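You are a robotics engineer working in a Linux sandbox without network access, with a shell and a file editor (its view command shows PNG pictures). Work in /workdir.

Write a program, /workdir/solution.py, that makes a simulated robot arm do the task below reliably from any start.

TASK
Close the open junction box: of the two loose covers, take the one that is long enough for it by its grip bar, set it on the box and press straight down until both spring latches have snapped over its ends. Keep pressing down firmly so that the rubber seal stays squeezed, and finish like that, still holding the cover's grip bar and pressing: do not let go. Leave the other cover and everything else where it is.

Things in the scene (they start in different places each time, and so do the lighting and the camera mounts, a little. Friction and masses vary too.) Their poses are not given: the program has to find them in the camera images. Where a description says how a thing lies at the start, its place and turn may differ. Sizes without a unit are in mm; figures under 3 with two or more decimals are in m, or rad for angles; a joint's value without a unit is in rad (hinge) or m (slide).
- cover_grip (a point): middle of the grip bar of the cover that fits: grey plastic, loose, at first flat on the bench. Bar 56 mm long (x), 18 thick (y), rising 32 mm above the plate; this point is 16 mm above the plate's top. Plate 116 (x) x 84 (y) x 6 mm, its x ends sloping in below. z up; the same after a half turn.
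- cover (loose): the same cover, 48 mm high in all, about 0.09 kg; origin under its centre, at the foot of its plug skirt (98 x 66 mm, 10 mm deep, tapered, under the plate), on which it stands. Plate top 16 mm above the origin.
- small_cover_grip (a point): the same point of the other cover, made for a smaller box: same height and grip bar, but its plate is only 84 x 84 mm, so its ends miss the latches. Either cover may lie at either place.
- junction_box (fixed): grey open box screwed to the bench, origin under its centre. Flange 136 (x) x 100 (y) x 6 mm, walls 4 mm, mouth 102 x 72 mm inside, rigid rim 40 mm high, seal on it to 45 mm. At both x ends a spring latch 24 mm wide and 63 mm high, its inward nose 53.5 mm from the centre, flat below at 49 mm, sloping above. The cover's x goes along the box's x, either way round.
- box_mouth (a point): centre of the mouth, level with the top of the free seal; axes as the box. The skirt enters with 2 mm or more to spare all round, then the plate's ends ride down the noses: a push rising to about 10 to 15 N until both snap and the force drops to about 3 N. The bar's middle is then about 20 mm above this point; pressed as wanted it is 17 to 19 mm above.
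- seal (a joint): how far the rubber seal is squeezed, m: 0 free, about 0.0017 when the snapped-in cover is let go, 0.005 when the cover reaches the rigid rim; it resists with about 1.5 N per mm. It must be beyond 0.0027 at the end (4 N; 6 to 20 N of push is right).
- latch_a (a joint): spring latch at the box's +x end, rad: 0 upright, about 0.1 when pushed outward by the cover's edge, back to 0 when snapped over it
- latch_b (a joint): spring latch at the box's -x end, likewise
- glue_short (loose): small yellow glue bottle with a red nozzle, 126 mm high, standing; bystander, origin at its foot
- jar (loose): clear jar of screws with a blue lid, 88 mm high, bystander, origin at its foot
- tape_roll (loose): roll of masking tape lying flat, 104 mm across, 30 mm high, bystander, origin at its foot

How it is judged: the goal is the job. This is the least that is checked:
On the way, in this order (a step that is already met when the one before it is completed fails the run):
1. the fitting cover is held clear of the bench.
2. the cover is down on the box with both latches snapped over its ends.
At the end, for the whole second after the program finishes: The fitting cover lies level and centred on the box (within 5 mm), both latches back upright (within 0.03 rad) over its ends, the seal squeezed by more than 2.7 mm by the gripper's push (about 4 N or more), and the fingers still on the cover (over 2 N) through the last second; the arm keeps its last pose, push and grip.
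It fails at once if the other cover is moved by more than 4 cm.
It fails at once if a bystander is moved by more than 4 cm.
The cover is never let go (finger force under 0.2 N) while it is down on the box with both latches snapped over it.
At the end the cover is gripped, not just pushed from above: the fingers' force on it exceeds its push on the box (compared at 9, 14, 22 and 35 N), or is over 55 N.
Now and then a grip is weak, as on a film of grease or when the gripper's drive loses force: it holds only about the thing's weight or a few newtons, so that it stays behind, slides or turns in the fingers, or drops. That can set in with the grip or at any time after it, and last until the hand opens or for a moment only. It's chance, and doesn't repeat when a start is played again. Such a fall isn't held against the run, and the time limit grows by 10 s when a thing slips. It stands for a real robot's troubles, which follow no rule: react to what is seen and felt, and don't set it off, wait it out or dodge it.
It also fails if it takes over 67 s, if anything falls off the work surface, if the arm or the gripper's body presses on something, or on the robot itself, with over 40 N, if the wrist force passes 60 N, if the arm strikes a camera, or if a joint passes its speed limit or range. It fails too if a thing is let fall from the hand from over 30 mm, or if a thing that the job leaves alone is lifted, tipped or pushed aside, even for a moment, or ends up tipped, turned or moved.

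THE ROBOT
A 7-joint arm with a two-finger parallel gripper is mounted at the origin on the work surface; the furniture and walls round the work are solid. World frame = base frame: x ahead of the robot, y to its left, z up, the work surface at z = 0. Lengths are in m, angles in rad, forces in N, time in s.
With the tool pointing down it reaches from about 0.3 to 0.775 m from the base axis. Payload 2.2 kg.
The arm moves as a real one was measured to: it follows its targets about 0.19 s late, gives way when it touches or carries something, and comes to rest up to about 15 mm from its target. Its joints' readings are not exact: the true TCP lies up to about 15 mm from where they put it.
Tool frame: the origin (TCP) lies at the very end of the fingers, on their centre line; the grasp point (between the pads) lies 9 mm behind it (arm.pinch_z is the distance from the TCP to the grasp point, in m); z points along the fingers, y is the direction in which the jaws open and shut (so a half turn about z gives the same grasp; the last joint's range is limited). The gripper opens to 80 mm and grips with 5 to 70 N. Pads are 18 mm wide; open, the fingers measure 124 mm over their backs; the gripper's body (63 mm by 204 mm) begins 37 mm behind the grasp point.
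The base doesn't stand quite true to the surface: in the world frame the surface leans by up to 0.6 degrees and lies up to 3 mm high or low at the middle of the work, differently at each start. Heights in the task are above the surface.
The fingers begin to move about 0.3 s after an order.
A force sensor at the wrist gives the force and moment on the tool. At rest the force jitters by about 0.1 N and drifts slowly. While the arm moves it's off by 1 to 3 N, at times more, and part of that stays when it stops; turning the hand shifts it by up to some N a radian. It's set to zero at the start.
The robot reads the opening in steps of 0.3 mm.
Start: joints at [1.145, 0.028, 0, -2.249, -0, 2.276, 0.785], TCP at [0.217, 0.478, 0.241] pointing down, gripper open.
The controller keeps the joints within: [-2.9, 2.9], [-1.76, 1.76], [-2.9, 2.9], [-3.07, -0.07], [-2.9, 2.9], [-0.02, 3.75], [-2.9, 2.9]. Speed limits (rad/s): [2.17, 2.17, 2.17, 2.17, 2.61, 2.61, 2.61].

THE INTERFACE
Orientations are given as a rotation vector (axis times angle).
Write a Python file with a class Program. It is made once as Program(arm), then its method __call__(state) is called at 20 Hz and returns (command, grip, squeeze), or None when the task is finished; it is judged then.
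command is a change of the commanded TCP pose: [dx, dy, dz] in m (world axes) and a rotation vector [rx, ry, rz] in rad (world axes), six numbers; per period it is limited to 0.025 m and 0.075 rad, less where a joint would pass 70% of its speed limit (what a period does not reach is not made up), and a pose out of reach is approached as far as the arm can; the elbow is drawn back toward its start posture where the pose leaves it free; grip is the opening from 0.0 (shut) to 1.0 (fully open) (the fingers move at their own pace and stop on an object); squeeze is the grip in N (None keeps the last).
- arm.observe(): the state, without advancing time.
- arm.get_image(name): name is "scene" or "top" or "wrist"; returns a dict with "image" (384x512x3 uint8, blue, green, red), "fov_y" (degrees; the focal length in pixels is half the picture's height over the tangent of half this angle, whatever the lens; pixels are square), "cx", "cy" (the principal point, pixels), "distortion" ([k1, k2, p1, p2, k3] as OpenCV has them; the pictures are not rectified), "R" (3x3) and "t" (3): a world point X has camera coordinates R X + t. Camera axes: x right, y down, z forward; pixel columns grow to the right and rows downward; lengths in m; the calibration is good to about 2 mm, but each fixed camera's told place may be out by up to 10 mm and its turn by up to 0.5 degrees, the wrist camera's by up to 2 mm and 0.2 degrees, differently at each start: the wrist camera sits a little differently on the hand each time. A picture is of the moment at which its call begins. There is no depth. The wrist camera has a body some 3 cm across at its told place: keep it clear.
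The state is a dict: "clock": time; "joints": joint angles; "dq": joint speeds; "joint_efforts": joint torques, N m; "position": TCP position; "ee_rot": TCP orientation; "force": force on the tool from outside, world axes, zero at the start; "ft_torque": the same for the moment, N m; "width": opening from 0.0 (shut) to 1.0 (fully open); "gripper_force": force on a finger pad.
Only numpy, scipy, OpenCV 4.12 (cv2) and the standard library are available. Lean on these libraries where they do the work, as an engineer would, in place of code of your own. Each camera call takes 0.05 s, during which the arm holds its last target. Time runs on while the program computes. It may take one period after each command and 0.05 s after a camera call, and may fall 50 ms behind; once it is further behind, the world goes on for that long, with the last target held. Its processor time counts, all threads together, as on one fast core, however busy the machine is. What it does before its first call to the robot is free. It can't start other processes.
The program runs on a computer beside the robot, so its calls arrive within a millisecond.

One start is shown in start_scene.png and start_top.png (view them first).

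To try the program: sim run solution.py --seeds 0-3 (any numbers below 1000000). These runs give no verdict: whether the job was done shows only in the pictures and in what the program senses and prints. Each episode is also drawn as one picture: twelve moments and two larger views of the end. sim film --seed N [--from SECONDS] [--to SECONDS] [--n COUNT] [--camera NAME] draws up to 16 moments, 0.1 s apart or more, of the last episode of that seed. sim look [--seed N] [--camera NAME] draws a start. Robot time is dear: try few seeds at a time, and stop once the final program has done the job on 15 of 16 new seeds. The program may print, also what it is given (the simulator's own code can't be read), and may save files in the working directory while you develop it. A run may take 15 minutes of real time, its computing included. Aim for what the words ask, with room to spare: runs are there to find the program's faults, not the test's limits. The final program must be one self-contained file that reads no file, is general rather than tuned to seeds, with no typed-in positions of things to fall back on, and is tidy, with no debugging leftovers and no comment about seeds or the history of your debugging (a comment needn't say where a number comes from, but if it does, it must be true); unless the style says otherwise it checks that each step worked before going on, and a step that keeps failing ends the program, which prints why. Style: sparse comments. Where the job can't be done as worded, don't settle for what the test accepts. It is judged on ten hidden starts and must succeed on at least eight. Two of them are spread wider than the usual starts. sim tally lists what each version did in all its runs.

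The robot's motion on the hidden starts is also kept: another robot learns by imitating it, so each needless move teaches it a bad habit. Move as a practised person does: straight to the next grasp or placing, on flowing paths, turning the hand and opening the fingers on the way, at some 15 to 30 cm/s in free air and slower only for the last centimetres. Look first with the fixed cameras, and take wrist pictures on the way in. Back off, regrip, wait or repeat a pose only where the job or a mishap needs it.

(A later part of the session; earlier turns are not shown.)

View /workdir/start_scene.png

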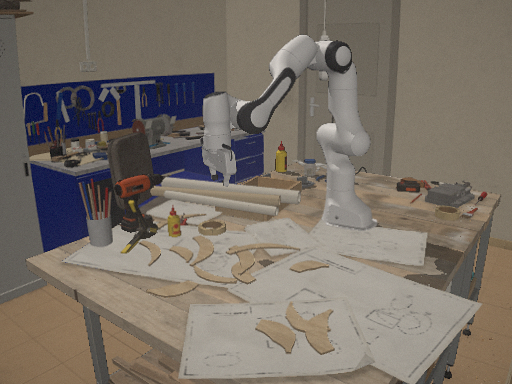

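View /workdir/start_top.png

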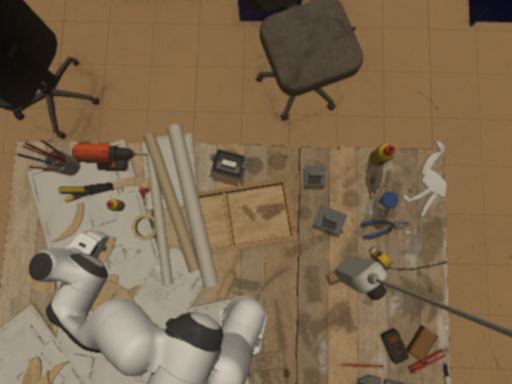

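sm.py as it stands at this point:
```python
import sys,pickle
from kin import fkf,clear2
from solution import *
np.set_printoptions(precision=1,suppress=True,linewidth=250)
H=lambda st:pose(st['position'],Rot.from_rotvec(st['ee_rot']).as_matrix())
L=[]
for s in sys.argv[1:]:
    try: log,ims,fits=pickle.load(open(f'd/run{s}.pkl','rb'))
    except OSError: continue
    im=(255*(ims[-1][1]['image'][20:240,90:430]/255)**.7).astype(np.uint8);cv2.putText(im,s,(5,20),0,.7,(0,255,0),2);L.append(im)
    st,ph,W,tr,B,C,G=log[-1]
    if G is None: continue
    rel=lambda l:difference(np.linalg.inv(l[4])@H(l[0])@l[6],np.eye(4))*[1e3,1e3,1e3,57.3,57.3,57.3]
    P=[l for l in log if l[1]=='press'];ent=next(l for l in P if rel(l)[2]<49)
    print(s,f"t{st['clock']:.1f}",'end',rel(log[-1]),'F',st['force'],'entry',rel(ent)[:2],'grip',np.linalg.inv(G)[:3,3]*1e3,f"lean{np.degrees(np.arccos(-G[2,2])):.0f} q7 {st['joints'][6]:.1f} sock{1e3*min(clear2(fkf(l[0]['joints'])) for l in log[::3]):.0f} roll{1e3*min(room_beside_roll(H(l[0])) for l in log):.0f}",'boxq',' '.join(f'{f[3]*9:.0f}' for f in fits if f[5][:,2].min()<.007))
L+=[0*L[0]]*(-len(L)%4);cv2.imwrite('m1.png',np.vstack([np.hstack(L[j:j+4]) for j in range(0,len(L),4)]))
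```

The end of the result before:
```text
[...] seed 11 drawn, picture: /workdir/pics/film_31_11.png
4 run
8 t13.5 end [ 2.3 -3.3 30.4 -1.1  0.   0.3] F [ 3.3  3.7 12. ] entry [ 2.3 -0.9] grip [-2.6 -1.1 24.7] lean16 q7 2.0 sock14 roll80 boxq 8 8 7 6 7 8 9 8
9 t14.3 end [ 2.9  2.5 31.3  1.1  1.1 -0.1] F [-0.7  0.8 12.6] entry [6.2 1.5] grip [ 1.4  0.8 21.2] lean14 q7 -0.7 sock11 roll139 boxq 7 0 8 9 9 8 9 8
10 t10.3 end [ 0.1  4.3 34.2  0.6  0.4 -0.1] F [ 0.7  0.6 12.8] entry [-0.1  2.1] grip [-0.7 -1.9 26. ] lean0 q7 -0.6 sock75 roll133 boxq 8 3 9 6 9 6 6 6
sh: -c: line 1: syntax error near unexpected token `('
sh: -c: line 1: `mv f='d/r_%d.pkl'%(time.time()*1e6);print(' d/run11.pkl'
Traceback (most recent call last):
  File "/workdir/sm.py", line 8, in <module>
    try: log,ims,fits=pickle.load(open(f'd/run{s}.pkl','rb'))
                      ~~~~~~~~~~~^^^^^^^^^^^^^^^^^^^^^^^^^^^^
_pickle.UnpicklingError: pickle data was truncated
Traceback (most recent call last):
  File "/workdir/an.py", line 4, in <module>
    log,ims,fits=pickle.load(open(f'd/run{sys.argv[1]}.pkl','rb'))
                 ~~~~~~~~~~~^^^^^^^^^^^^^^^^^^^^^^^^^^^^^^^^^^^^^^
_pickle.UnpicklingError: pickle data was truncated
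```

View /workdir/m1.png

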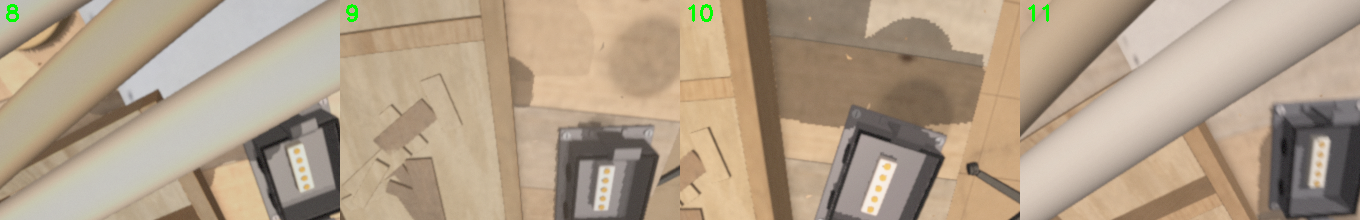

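```bash
cd /workdir; rm -f d/run11.pkl d/r_*; python3 sm.py 8 9 10 >/dev/null; python3 an.py 9 f 3 30;  python3 an.py 9 l 7.8 30 3; python3 an.py 10 l 7 30 2; sim film --seed 11 --from 7.5 --to 17 --n 12 --camera wrist
```

View /workdir/m0.png

```text
3.58 cov  q0.91 v0.96                                          [ 368.4 -353.     9.4] 107.1
3.88 cov  q1.00 v1.00                                          [ 366.2 -352.5    6.9] 107.4
4.23 cov  q0.97 v1.00                                          [ 366.8 -349.9    5.5] 107.6
4.58 cov  q1.00 v0.74                                          [ 367.4 -349.4    5.5] 107.8
5.63 held q1.00 v0.55 [-1.7  0.3 24.5] [ 0.2 15.  -0.1]
6.08 held q1.00 v0.55 [-1.7  0.3 24.5] [ 0.2 15.  -0.1]
6.53 held q0.97 v0.55 [-1.7  0.3 24.6] [ 0.2 15.  -0. ]
6.93 held q0.96 v0.55 [-1.7  0.3 24.6] [ 0.2 15.  -0.1]
7.33 held q1.00 v0.55 [-1.6  0.3 24.6] [ 0.2 15.  -0.1]
7.63 held q0.86 v0.55 [-1.6  0.3 24.5] [ 0.2 15.  -0.1]
7.63 box  q0.00 v0.45                                          [619.3 -80.1   2.5] 98.8
7.88 held q0.79 v0.55 [-1.7  0.1 24.5] [ 0.2 15.  -0. ]
7.88 box  q0.92 v0.42                                          [617.7 -70.5   3.1] 98.7
8.13 held q0.71 v0.55 [-1.6  0.1 24.5] [ 0.2 15.  -0. ]
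8.13 box  q1.00 v0.33                                          [617.7 -70.9   2.9] 98.7
8.38 held q0.75 v0.55 [-1.6  0.1 24.5] [ 0.2 15.  -0. ]
8.38 box  q0.98 v0.27                                          [617.8 -70.4   2.8] 98.7
8.63 held q0.68 v0.55 [-1.6  0.2 24.6] [ 0.2 15.  -0. ]
8.63 box  q0.86 v0.26                                          [617.1 -71.    0.3] 98.7
8.88 held q0.54 v0.55 [-1.6  0.2 24.6] [ 0.2 14.9 -0. ]
8.88 held q0.75 v0.58 [-9.5  0.1 23.9] [ 0.2 13.8  0.2]
8.88 cov  q1.00 v0.12                                          [617.7 -70.2   3.2] 98.7
9.68 held q0.83 v0.57 [-4.9  0.5 27.3] [-0.  13.4 -0.2]
10.78 held q1.00 v0.54 [ 1.4  0.3 26.6] [ 0.1 14.9 -0. ]
11.03 held q1.00 v0.53 [ 1.4  0.4 26.6] [ 0.1 14.9 -0. ]
11.03 cov  q0.88 v0.12                                          [617.7 -70.    3.1] 98.7
11.38 held q1.00 v0.53 [ 1.4  0.4 26.6] [ 0.1 14.9 -0. ]
11.73 held q1.00 v0.53 [ 1.4  0.4 26.6] [ 0.1 14.9 -0. ]
11.93 held q0.54 v0.53 [-1.1  0.4 22. ] [ 0.1 14.9  0.1]
11.93 held q0.97 v0.53 [ 1.3  0.5 21.5] [ 0.1 14.2 -0. ]
12.23 held q0.97 v0.52 [ 1.3  0.5 21.5] [ 0.1 14.2 -0. ]
12.53 held q0.94 v0.52 [ 1.3  0.5 21.5] [ 0.1 14.2 -0. ]
12.88 held q0.94 v0.52 [ 1.4  0.5 21.5] [ 0.1 14.2  0. ]
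13.18 held q0.64 v0.52 [ 1.4  0.6 21.4] [ 0.1 14.2  0.1]
13.48 held q0.61 v0.53 [ 1.4  0.9 21.2] [ 0.1 14.2  0.3]
13.78 held q0.61 v0.52 [ 1.4  0.9 21.2] [ 0.1 14.2  0.3]
14.13 held q0.61 v0.52 [ 1.4  0.8 21.2] [ 0.1 14.2  0.3]
7.83 carry        err [-19.7 -17.6  12.8] rel [-14.8  22.2 105.5] [-0.8  0.3  1.4] F [ 0.6  1.1 -1.9] M [4.3 0.9 0.1] w17.6 g60
8.03 carry        err [-1.3 -4.4 21.1] rel [ -4.8   1.  101.6] [-0.6  0.3  1. ] F [ 0.7  0.4 -1.2] M [4.6 0.2 0.1] w17.6 g60
8.23 carry        err [ 0.6  0.4 14.1] rel [ 0.2 -0.7 84.6] [0.3 0.3 0.5] F [ 0.4  0.6 -2.3] M [ 4.5  1.3 -0.1] w17.6 g60
8.38 press        err [-2.5 -0.4  8.4] rel [-0.4  3.  72.6] [1.  0.3 0.3] F [-0.2  0.2 -1.7] M [ 4.1  0.7 -0.2] w17.6 g60
8.58 press        err [-0.5 -0.4  7.3] rel [-0.5  1.  65.5] [0.9 0.4 0.2] F [-0.3  0.3 -1.3] M [4.1 0.3 0. ] w17.6 g60
8.78 press        err [ 0.4  0.3 10.5] rel [ 0.1 -0.2 62.7] [0.7 0.4 0.2] F [ 0.1  0.4 -1. ] M [ 4.1  0.6 -0.2] w17.6 g60
8.98 press        err [-1.4  5.2  5.9] rel [ 6.5  1.  51.9] [ 0.6  1.5 -0.1] F [ 0.3  0.3 -1.8] M [ 4.2  0.4 -0.1] w17.6 g60
9.13 find_cover_a err [0. 0. 0.] rel [0. 0. 0.] [0. 0. 0.] F [-1.1  2.7  1.4] M [ 7.5  1.3 -0.2] w17.6 g60
9.28 find_cover_a err [ 1.2 -0.2 -0.2] rel [0. 0. 0.] [0. 0. 0.] F [-1.1  3.2  1. ] M [ 8.8  2.5 -0.4] w17.6 g60
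9.43 find_cover_a err [ 1.5  2.1 -0.2] rel [0. 0. 0.] [0. 0. 0.] F [-0.4  0.9 -0.9] M [ 5.   0.9 -0.1] w17.6 g60
9.58 find_cover_a err [ 1.4  1.8 -0.1] rel [0. 0. 0.] [0. 0. 0.] F [-0. -0. -0.] M [ 3.2  0.3 -0. ] w28.4 g0
9.78 reach_for_co err [ 0.8 -1.9  0.7] rel [0. 0. 0.] [0. 0. 0.] F [-0.4 -0.1 -0.4] M [ 3.2  0.6 -0.1] w47.3 g0
9.93 reach_for_co err [ 0.3 -5.4  1.5] rel [0. 0. 0.] [0. 0. 0.] F [ 0.  -0.4 -0.1] M [ 3.1  0.7 -0.1] w49.8 g0
10.08 grasp        err [ 0.6 -2.4  1.8] rel [0. 0. 0.] [0. 0. 0.] F [-0.5 -0.  -0.2] M [3.4 0.5 0. ] w50.0 g0
10.23 grasp        err [0.5 3.  1. ] rel [0. 0. 0.] [0. 0. 0.] F [-0.1  0.9 -0.2] M [ 4.2  0.6 -0.1] w50.0 g0
10.38 grasp        err [0.  1.6 0.3] rel [0. 0. 0.] [0. 0. 0.] F [ 0.2  0.5 -0.5] M [3.9 0.6 0. ] w47.8 g0
10.53 grasp        err [-0.2 -2.1  0.8] rel [0. 0. 0.] [0. 0. 0.] F [-0.2 -0.3 -0. ] M [ 3.1  0.6 -0.1] w34.4 g0
10.68 grasp        err [-0.  -0.7  0.8] rel [0. 0. 0.] [0. 0. 0.] F [-0.1  0.2 -0.3] M [ 3.9  0.6 -0.1] w19.6 g0
10.88 press        err [0.8 1.7 4.7] rel [ 1.6 -1.2 43.2] [0.5 1.3 0.1] F [-0.3 -0.6 -0.1] M [ 2.5  0.5 -0.1] w17.6 g60
11.03 press        err [ 0.9  1.5 10.5] rel [ 0.8 -0.9 43. ] [0.5 1.3 0.1] F [0.1 1.2 0.9] M [4.8 0.  0.2] w17.6 g60
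11.23 press        err [0.9 1.3 9. ] rel [ 0.7 -1.  41.5] [0.2 1.  0. ] F [-0.6  2.2  4.5] M [ 4.8  1.3 -0.2] w17.6 g60
11.38 press        err [0.7 1.5 8.5] rel [ 0.9 -0.9 41. ] [0.2 0.9 0. ] F [-0.   1.7  5.5] M [ 3.3 -0.5  0.3] w17.6 g60
11.58 press        err [0.4 1.5 7.8] rel [ 1.  -0.5 40.3] [0.2 0.8 0. ] F [0.8 1.7 7.1] M [ 2.2 -1.8  0.7] w17.6 g60
11.73 press        err [-0.2  1.6  7.1] rel [ 1.1  0.  39.5] [0.3 0.8 0. ] F [1.2 1.4 8. ] M [ 1.2 -2.7  0.9] w17.6 g60
11.93 press        err [-3.3  1.   1.4] rel [ 0.9  3.3 39. ] [ 0.8  1.4 -0. ] F [1.1 0.9 7.6] M [ 2.  -3.4  0.8] w17.6 g60
12.13 press        err [-3.3  1.   1.3] rel [ 1.   3.3 38.9] [ 0.8  1.4 -0. ] F [1.3 0.8 9.5] M [-0.3 -3.5  1. ] w17.6 g60
12.33 press        err [-3.4  1.   1.2] rel [ 1.   3.4 38.8] [ 0.8  1.4 -0. ] F [ 2.6  0.6 11.4] M [-1.6 -5.5  1.6] w17.6 g60
12.48 press        err [-3.5  1.1  1.1] rel [ 1.1  3.5 38.6] [ 0.8  1.3 -0.1] F [ 3.   0.5 11.9] M [-2.5 -7.7  2.1] w17.6 g60
12.68 press        err [-3.6  1.1  0.8] rel [ 1.2  3.6 38.4] [ 0.8  1.3 -0.1] F [ 4.8 -0.1 13.6] M [ -3.8 -11.1   3.1] w17.6 g60
12.83 press        err [-3.7  1.2  0.6] rel [ 1.2  3.6 38.2] [ 0.8  1.3 -0.1] F [ 6.2 -0.4 14.4] M [ -4.7 -14.5   3.8] w17.6 g60
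13.03 press        err [-3.7  1.4 -0.1] rel [ 1.4  3.6 37.5] [ 0.9  1.2 -0.1] F [8.5 0.5 7.5] M [  0.2 -18.5   4.7] w17.6 g60
13.18 press        err [-3.3  2.9 -6.1] rel [ 2.9  3.  31.6] [1.1 1.1 0. ] F [ 9.3  0.  11.3] M [  0.3 -22.5   3.8] w17.6 g60
13.38 press        err [-3.3  2.9 -6.9] rel [ 2.9  3.  30.8] [1.1 1.1 0. ] F [ 0.5  0.9 19.6] M [-1.8 -7.7  0.9] w17.6 g60
13.58 press        err [-3.2  2.9 -6.8] rel [ 2.9  2.6 31.1] [ 1.1  1.1 -0.2] F [ 0.1  1.  16.6] M [-0.4 -7.4  0.8] w17.6 g60
13.73 press        err [-3.2  2.9 -6.7] rel [ 2.9  2.6 31.2] [ 1.1  1.1 -0.2] F [-0.1  0.8 15. ] M [ 0.4 -6.5  0.7] w17.6 g60
13.93 press        err [-3.1  2.9 -6.7] rel [ 2.9  2.5 31.2] [ 1.1  1.1 -0.2] F [-0.6  0.6 14. ] M [ 0.9 -5.5  0.5] w17.6 g60
14.08 press        err [-3.1  2.9 -6.6] rel [ 2.9  2.5 31.3] [ 1.1  1.1 -0.2] F [-0.8  1.  13.2] M [ 1.5 -4.7  0.4] w17.6 g60
14.28 press        err [-3.1  2.9 -6.6] rel [ 2.9  2.5 31.3] [ 1.1  1.1 -0.1] F [-1.   1.  12.8] M [ 1.6 -4.2  0.3] w17.6 g60
7.06 carry        err [ -0.3 -20.8  10.7] rel [-21.2  -4.5 105.2] [ 0.2 -0.5  0.7] F [ 0.7 -0.2 -1.2] M [-0.6  0.2 -0.1] w17.6 g60
7.21 carry        err [ 0.1 -4.  20.3] rel [ -4.1  -1.4 104.5] [ 0.3 -0.5  0.3] F [ 0.3  0.3 -1.2] M [ 0.3  0.1 -0. ] w17.6 g60
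7.31 carry        err [-0.9  1.7 26. ] rel [  1.6   2.1 104.3] [ 0.4 -0.4  0.3] F [ 0.1  0.5 -0. ] M [0.3 0.2 0. ] w17.6 g60
7.46 carry        err [-1.7  1.6 19.9] rel [ 1.4  2.5 91.2] [ 0.3 -0.3  0.1] F [-0.   0.5 -1.3] M [-0.6  0.2  0. ] w17.6 g60
7.56 carry        err [-2.1 -0.1 14. ] rel [-0.9  1.7 78.5] [ 0.4 -0.2 -0. ] F [-0.5 -0.6 -1.2] M [-0.8  0.1 -0.2] w17.6 g60
7.71 press        err [-2.3 -1.4  6.4] rel [-1.8  2.2 66.9] [ 0.5 -0.1 -0.1] F [-0.1 -0.4 -1.5] M [-0.8  0.1 -0. ] w17.6 g60
7.81 press        err [-3.  -1.6  8.5] rel [-1.8  3.2 65. ] [ 0.5 -1.7  0. ] F [ 0.1  0.  -1.5] M [-0.6  0.2 -0. ] w17.6 g60
7.96 press        err [-3.  -0.7  9.7] rel [-0.5  3.2 62.2] [ 0.4 -1.7  0.2] F [-0.2 -0.1 -0.9] M [-0.3 -0.  -0. ] w17.6 g60
8.06 press        err [-2.5 -1.6 12.3] rel [-2.2  1.5 60.8] [0.4 0.2 0.1] F [-0.4 -0.3 -0.9] M [-0.6  0.1 -0.1] w17.6 g60
8.21 press        err [-1.8 -1.7 10.1] rel [-2.4  1.5 54.6] [ 0.4  0.9 -0.1] F [-0.6 -0.  -1.1] M [-0.5  0.1 -0.1] w17.6 g60
8.31 press        err [-1.9 -0.5  9.6] rel [-1.3  2.8 50. ] [ 0.3  0.9 -0. ] F [ 0.  -0.2 -0.1] M [-0.2 -0.  -0.1] w17.6 g60
8.46 press        err [-1.2  1.   6.4] rel [ 0.4  1.7 44.8] [0.  0.8 0.1] F [-0.4  0.1  3. ] M [-0.1  0.9 -0. ] w17.6 g60
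8.56 press        err [-1.   0.6  6.2] rel [ 0.1  1.5 44.7] [-0.   0.7  0. ] F [-0.8  1.1  2.7] M [ 2.   1.3 -0.1] w17.6 g60
8.71 press        err [-1.1  0.6  6. ] rel [ 0.1  1.6 44.4] [0.  0.6 0. ] F [0.3 1.3 3.9] M [ 2.3 -0.9  0. ] w17.6 g60
8.81 press        err [-1.2  0.6  5.9] rel [ 0.1  1.7 44.3] [ 0.   0.6 -0. ] F [0.2 1.  4.1] M [ 2.1 -1.4  0.1] w17.6 g60
8.91 press        err [-1.4  0.7  5.3] rel [ 0.1  1.9 43.8] [ 0.1  0.6 -0. ] F [0.1 0.9 5.2] M [ 2.2 -1.6 -0. ] w17.6 g60
9.06 press        err [-1.8  0.7  4.4] rel [ 0.1  2.3 42.9] [ 0.2  0.5 -0. ] F [0.7 0.9 6.4] M [ 2.2 -1.8  0. ] w17.6 g60
9.16 press        err [-1.9  0.7  4.2] rel [ 0.1  2.5 42.7] [ 0.2  0.5 -0. ] F [0.8 0.9 7.2] M [ 2.2 -2.   0. ] w17.6 g60
9.26 press        err [-2.2  0.7  3.6] rel [ 0.1  2.8 42.1] [ 0.3  0.5 -0.1] F [0.7 0.6 8.1] M [ 2.3 -2.1  0. ] w17.6 g60
9.41 press        err [-2.5  0.8  2.8] rel [ 0.1  3.1 41.3] [ 0.3  0.5 -0.1] F [0.8 0.7 9.2] M [ 2.4 -2.3  0.1] w17.6 g60
9.51 press        err [-2.6  0.8  2.6] rel [ 0.1  3.3 41.1] [ 0.4  0.5 -0.1] F [1.2 0.6 9.6] M [ 2.5 -2.6 -0. ] w17.6 g60
9.61 press        err [-3.1  0.9  1.6] rel [ 0.   3.8 40. ] [ 0.5  0.5 -0.1] F [1.5 1.9 7.2] M [ 2.1 -3.4  0.1] w17.6 g60
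9.76 press        err [-3.5  1.1 -3.9] rel [ 0.1  4.3 34.4] [ 0.5  0.5 -0.1] F [ 3.1  0.  10.9] M [  3.4 -11.1   1.2] w17.6 g60
9.91 press        err [-3.5  1.1 -4.1] rel [ 0.1  4.3 34.2] [ 0.6  0.4 -0.1] F [ 0.8  0.4 12.6] M [ 4.4 -7.2  1.4] w17.6 g60
10.01 press        err [-3.5  1.1 -4.1] rel [ 0.1  4.3 34.2] [ 0.6  0.4 -0.1] F [ 0.6  0.7 12.8] M [ 4.2 -7.   1.4] w17.6 g60
10.11 press        err [-3.5  1.1 -4.1] rel [ 0.1  4.3 34.2] [ 0.6  0.4 -0.1] F [ 0.5  0.5 12.6] M [ 4.1 -7.1  1.5] w17.6 g60
10.26              err [-3.5  1.1 -4.1] rel [ 0.1  4.3 34.2] [ 0.6  0.4 -0.1] F [ 0.7  0.6 12.8] M [ 4.  -7.   1.6] w17.6 g60
picture: /workdir/pics/part_0_11.png
```

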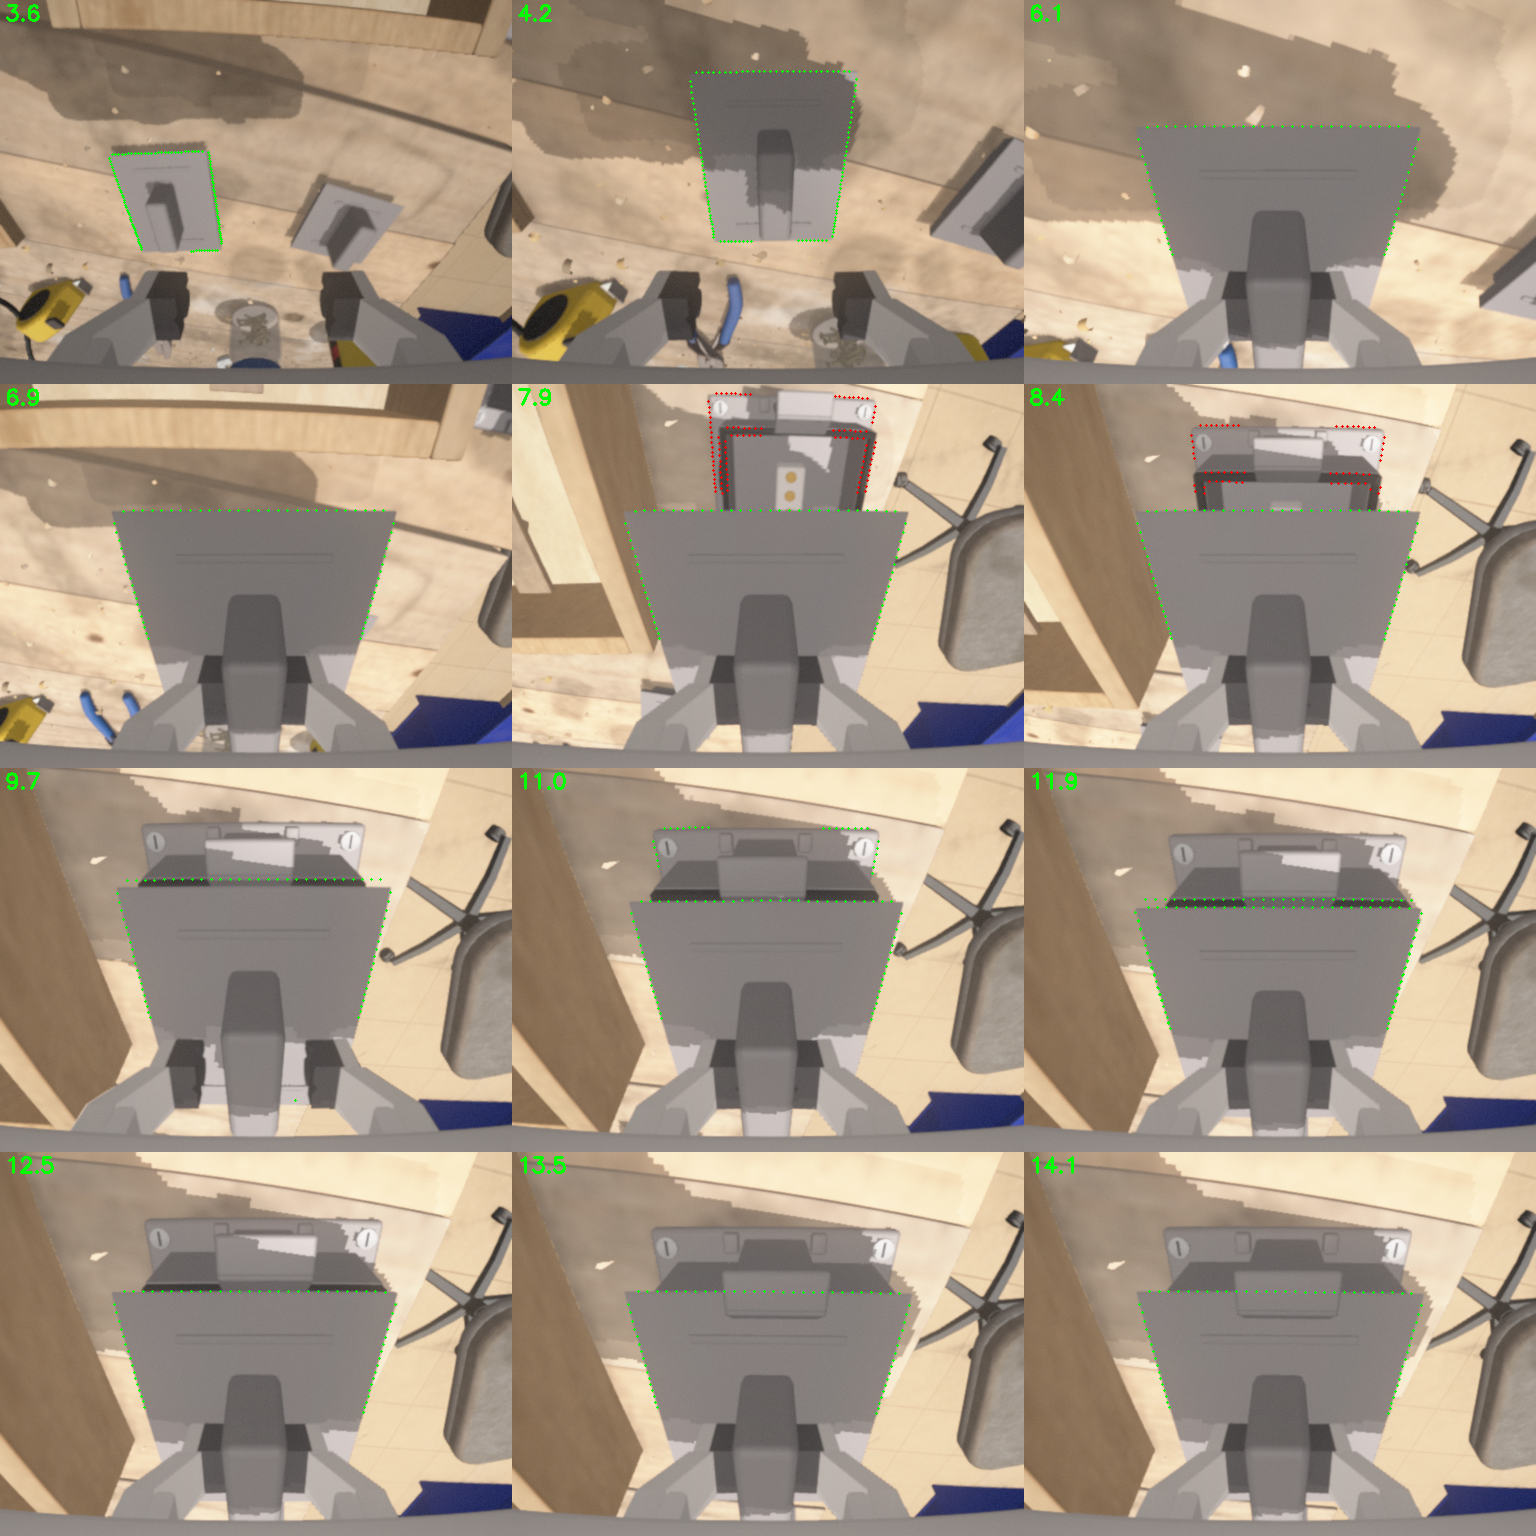

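View /workdir/pics/part_0_11.png

```bash
cd /workdir; python3 an.py 8 f; python3 an.py 10 f 3 30;  python3 an.py 10 l 4 5.6 2
```

View /workdir/m0.png

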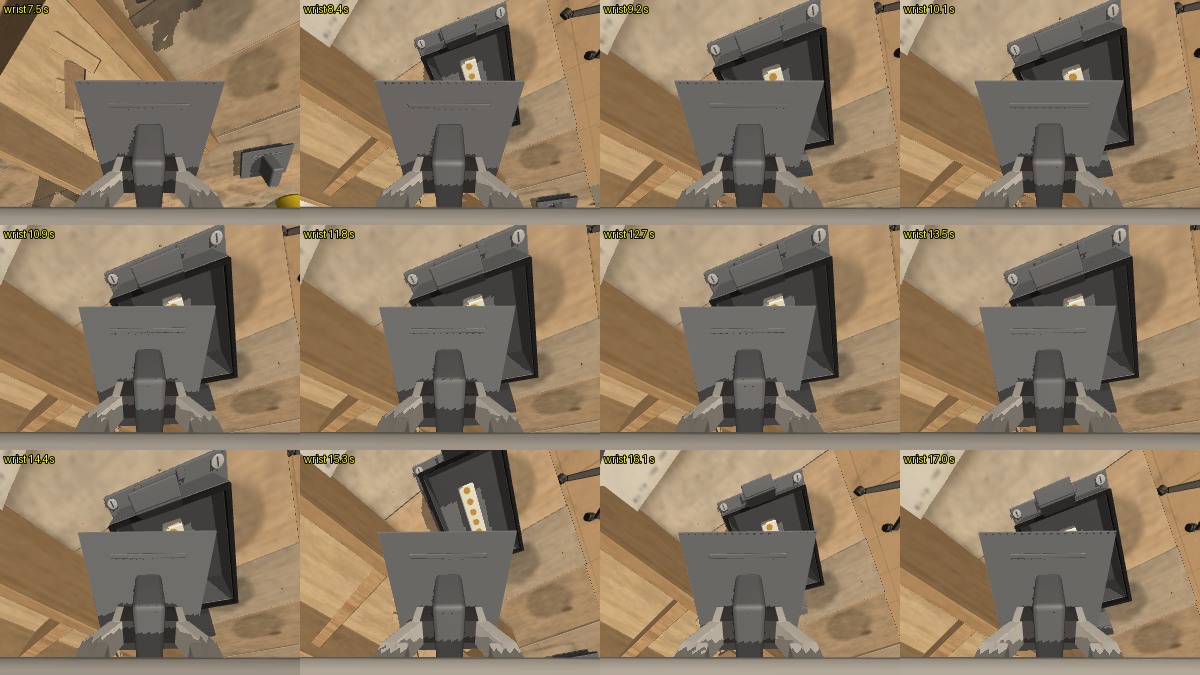

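```text
1.93 box  q0.88 v1.00                                          [598.5 103.5   8.5] 98.7
3.58 cov  q0.97 v0.92                                          [ 393.1 -359.1   10.5] 85.3
3.88 cov  q0.97 v1.00                                          [ 390.1 -359.8    6.6] 85.6
4.23 cov  q0.99 v1.00                                          [ 390.2 -357.2    5.1] 85.9
4.58 cov  q0.98 v0.78                                          [ 390.9 -356.1    5. ] 85.9
5.68 held q1.00 v0.55 [-2.5 -1.1 25.2] [ 0.4 16.2  0.1]
6.08 held q1.00 v0.56 [-2.5 -1.1 25.2] [ 0.4 16.2  0.2]
6.53 held q0.95 v0.56 [-2.4 -1.1 25.3] [ 0.4 16.2  0.2]
6.93 held q0.96 v0.56 [-2.4 -1.2 25.3] [ 0.4 16.2  0.3]
7.33 held q0.97 v0.56 [-2.3 -1.2 25.3] [ 0.4 16.2  0.2]
7.78 held q0.97 v0.56 [-2.3 -1.1 25.3] [ 0.4 16.2  0.2]
8.23 held q0.97 v0.56 [-2.3 -1.  25.3] [ 0.4 16.2  0.2]
8.63 held q0.97 v0.56 [-2.2 -1.1 25.3] [ 0.4 16.2  0.3]
9.03 held q0.89 v0.56 [-2.3 -1.1 25.2] [ 0.4 16.2  0.3]
9.48 held q1.00 v0.56 [-2.3 -1.  25.4] [ 0.4 16.2  0.2]
9.73 held q0.96 v0.56 [-2.5 -0.8 25.2] [ 0.4 16.1  0.2]
9.73 box  q0.90 v0.17                                          [594.5 105.4   5.4] -81.2
9.98 held q0.93 v0.56 [-2.4 -0.9 25.4] [ 0.4 16.1  0.1]
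9.98 box  q0.81 v0.30                                          [594.7 105.7   5.1] -81.2
10.23 held q0.89 v0.56 [-2.4 -0.9 25.4] [ 0.4 16.1  0.1]
10.23 box  q0.67 v0.31                                          [594.9 106.3   4.6] -81.2
10.48 held q0.86 v0.56 [-2.5 -0.9 25.3] [ 0.4 16.1  0.2]
10.48 box  q0.73 v0.19                                          [594.  107.6   2. ] -81.2
10.73 held q0.93 v0.56 [-2.4 -0.9 25.3] [ 0.4 16.1  0.2]
10.73 box  q0.88 v0.27                                          [595.  106.9   4.8] -81.2
10.98 held q0.96 v0.56 [-2.4 -0.9 25.3] [ 0.4 16.1  0.2]
10.98 cov  q1.00 v0.12                                          [594.9 106.5   4.5] -81.1
11.23 held q0.89 v0.56 [-2.5 -0.9 25.3] [ 0.4 16.1  0.2]
11.23 box  q0.93 v0.18                                          [594.9 107.4   4.5] -81.1
11.53 held q0.96 v0.56 [-2.5 -0.9 25.2] [ 0.4 16.1  0.2]
11.88 held q1.00 v0.56 [-2.5 -0.9 25.2] [ 0.4 16.1  0.2]
12.23 held q0.64 v0.56 [-2.3 -1.  25.2] [ 0.4 16.1  0.1]
12.33 held q0.71 v0.56 [-2.6 -1.  24.9] [ 0.4 16.1  0.1]
12.43 held q0.68 v0.56 [-2.6 -1.  24.9] [ 0.4 16.1  0.2]
12.73 held q0.68 v0.56 [-2.6 -1.  24.9] [ 0.4 16.1  0.2]
13.03 held q0.64 v0.56 [-2.6 -1.1 24.7] [ 0.4 16.1  0.2]
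13.38 held q0.64 v0.56 [-2.6 -1.1 24.7] [ 0.4 16.1  0.2]
3.51 cov  q1.00 v1.00                                          [ 564.6 -259.4    7. ] 104.5
3.86 cov  q1.00 v0.88                                          [ 564.  -258.1    5.2] 104.4
4.21 cov  q0.88 v0.69                                          [ 564.4 -257.1    4.7] 104.5
5.31 held q1.00 v0.52 [-1.  -1.9 25.7] [-0.1 -0.4  0. ]
5.71 held q1.00 v0.53 [-1.  -1.9 25.7] [-0.1 -0.4  0. ]
6.16 held q1.00 v0.53 [-0.9 -1.9 25.8] [-0.1 -0.4  0.1]
6.56 held q0.97 v0.52 [-0.9 -1.9 25.9] [-0.1 -0.4  0.1]
6.81 held q0.64 v0.52 [-0.9 -1.9 25.8] [-0.1 -0.4  0. ]
6.81 box  q0.29 v0.50                                          [599.3 -15.1   2.5] 80.5
7.06 held q0.71 v0.52 [-0.9 -1.9 25.9] [-0.1 -0.4  0.1]
7.06 box  q1.00 v0.33                                          [601.8  -6.3   2.6] 80.5
7.31 held q1.00 v0.52 [-1.1 -1.9 25.9] [-0.1 -0.4  0.1]
7.31 cov  q0.62 v0.11                                          [603.4  -6.4  -0.3] 80.5
7.56 held q0.64 v0.53 [-1.5 -1.9 25.8] [-0.1 -0.4  0.1]
7.56 cov  q1.00 v0.11                                          [602.6  -5.2   2.8] 80.6
7.81 held q0.25 v0.53 [-2.4 -1.9 25.8] [-0.1 -0.4  0.1]
7.81 held q1.00 v0.53 [-1.  -1.9 26.7] [-0.1  1.2 -0. ]
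7.81 cov  q0.62 v0.11                                          [603.4  -4.8  -0.2] 80.6
8.06 held q0.54 v0.53 [-2.9 -1.9 26.8] [-0.1  1.2  0.1]
8.06 held q1.00 v0.53 [-0.9 -1.9 25.9] [-0.1 -0.2  0. ]
8.06 cov  q0.62 v0.11                                          [601.6  -4.3  -0.1] 80.7
8.31 held q0.93 v0.53 [-0.8 -1.9 25.9] [-0.1 -0.2  0.1]
8.31 cov  q0.62 v0.11                                          [603.4  -4.4  -0. ] 80.7
8.61 held q0.96 v0.52 [-0.8 -1.9 25.9] [-0.1 -0.2  0. ]
8.91 held q0.93 v0.53 [-0.8 -1.8 25.9] [-0.1 -0.2  0. ]
9.26 held q0.96 v0.52 [-0.8 -1.9 25.9] [-0.1 -0.2  0.1]
9.61 held q0.93 v0.52 [-0.7 -1.9 26. ] [-0.1 -0.2  0. ]
9.76 held q0.43 v0.52 [-2.4 -1.7 25.6] [-0.1 -0.2  0. ]
9.76 held q0.50 v0.59 [-11.8  -1.7  25.4] [-0.1 -0.6 -0.1]
10.11 held q0.43 v0.52 [-2.3 -1.7 25.6] [-0.1 -0.2 -0. ]
10.11 held q0.50 v0.59 [-11.8  -1.6  25.4] [-0.1 -0.5 -0.1]
4.06 reach_for_co err [-3.2  2.3 21.9] rel [0. 0. 0.] [0. 0. 0.] F [-0.2 -0.3 -0.7] M [-0.5  0.3 -0. ] w50.0 g0
4.16 reach_for_co err [-0.7  1.4 18.7] rel [0. 0. 0.] [0. 0. 0.] F [ 0.2 -0.2  0.1] M [-0.5 -0.3 -0.1] w50.0 g0
4.31 reach_for_co err [-0.8  0.2 11.4] rel [0. 0. 0.] [0. 0. 0.] F [-0.3  0.  -0.2] M [-0.5  0.1 -0.1] w50.0 g0
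4.41 reach_for_co err [-1.9 -0.   9.9] rel [0. 0. 0.] [0. 0. 0.] F [-0.3 -0.6 -0.1] M [-0.5  0.4 -0.1] w50.0 g0
4.51 reach_for_co err [-1.3  0.3  8.3] rel [0. 0. 0.] [0. 0. 0.] F [-0.4 -0.8  0.1] M [-0.5  0.3 -0.2] w50.0 g0
4.61 grasp        err [0.1 0.9 4.8] rel [0. 0. 0.] [0. 0. 0.] F [ 0.3 -0.6 -0.3] M [-0.4  0.  -0.1] w50.0 g0
4.71 grasp        err [0.7 1.2 1.7] rel [0. 0. 0.] [0. 0. 0.] F [ 0.  -0.3 -0.4] M [-0.4  0.  -0.1] w50.0 g0
4.81 grasp        err [ 0.3  1.  -0.7] rel [0. 0. 0.] [0. 0. 0.] F [-0.2 -0.4 -0.2] M [-0.6  0.2 -0.2] w50.0 g0
4.91 grasp        err [-0.1  0.5 -1.8] rel [0. 0. 0.] [0. 0. 0.] F [-0.4 -0.2 -0.3] M [-0.5  0.6 -0.2] w47.8 g0
5.01 grasp        err [ 0.8 -0.1 -1.2] rel [0. 0. 0.] [0. 0. 0.] F [-0.4 -0.5 -0.1] M [-0.6  0.4 -0.1] w39.2 g0
5.11 grasp        err [ 1.7 -0.2 -0.6] rel [0. 0. 0.] [0. 0. 0.] F [ 0.1 -0.5 -0. ] M [-0.6  0.1 -0.1] w29.4 g0
5.21 grasp        err [ 1.8  0.1 -0.9] rel [0. 0. 0.] [0. 0. 0.] F [-0.3 -0.  -0.1] M [-0.4  0.3 -0.2] w19.6 g0
5.31 carry        err [ 1.8 -0.  -2.6] rel [-252.1   -2.    -1.7] [-0.   0.  24.3] F [-0.6  0.4  2.7] M [ 0.8  2.1 -0.4] w17.6 g60
5.46 carry        err [  1.8  -0.1 -11.4] rel [-252.2   -2.    -1.7] [-0.   0.  24.5] F [-0.3  0.3  1.7] M [ 0.6  1.4 -0.4] w17.6 g60
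5.56 carry        err [  1.8  -0.4 -26.9] rel [-252.5   -2.    -1.5] [-0.   0.  24.6] F [-0.5 -0.1 -1.3] M [-0.5  0.4 -0.2] w17.6 g60
```

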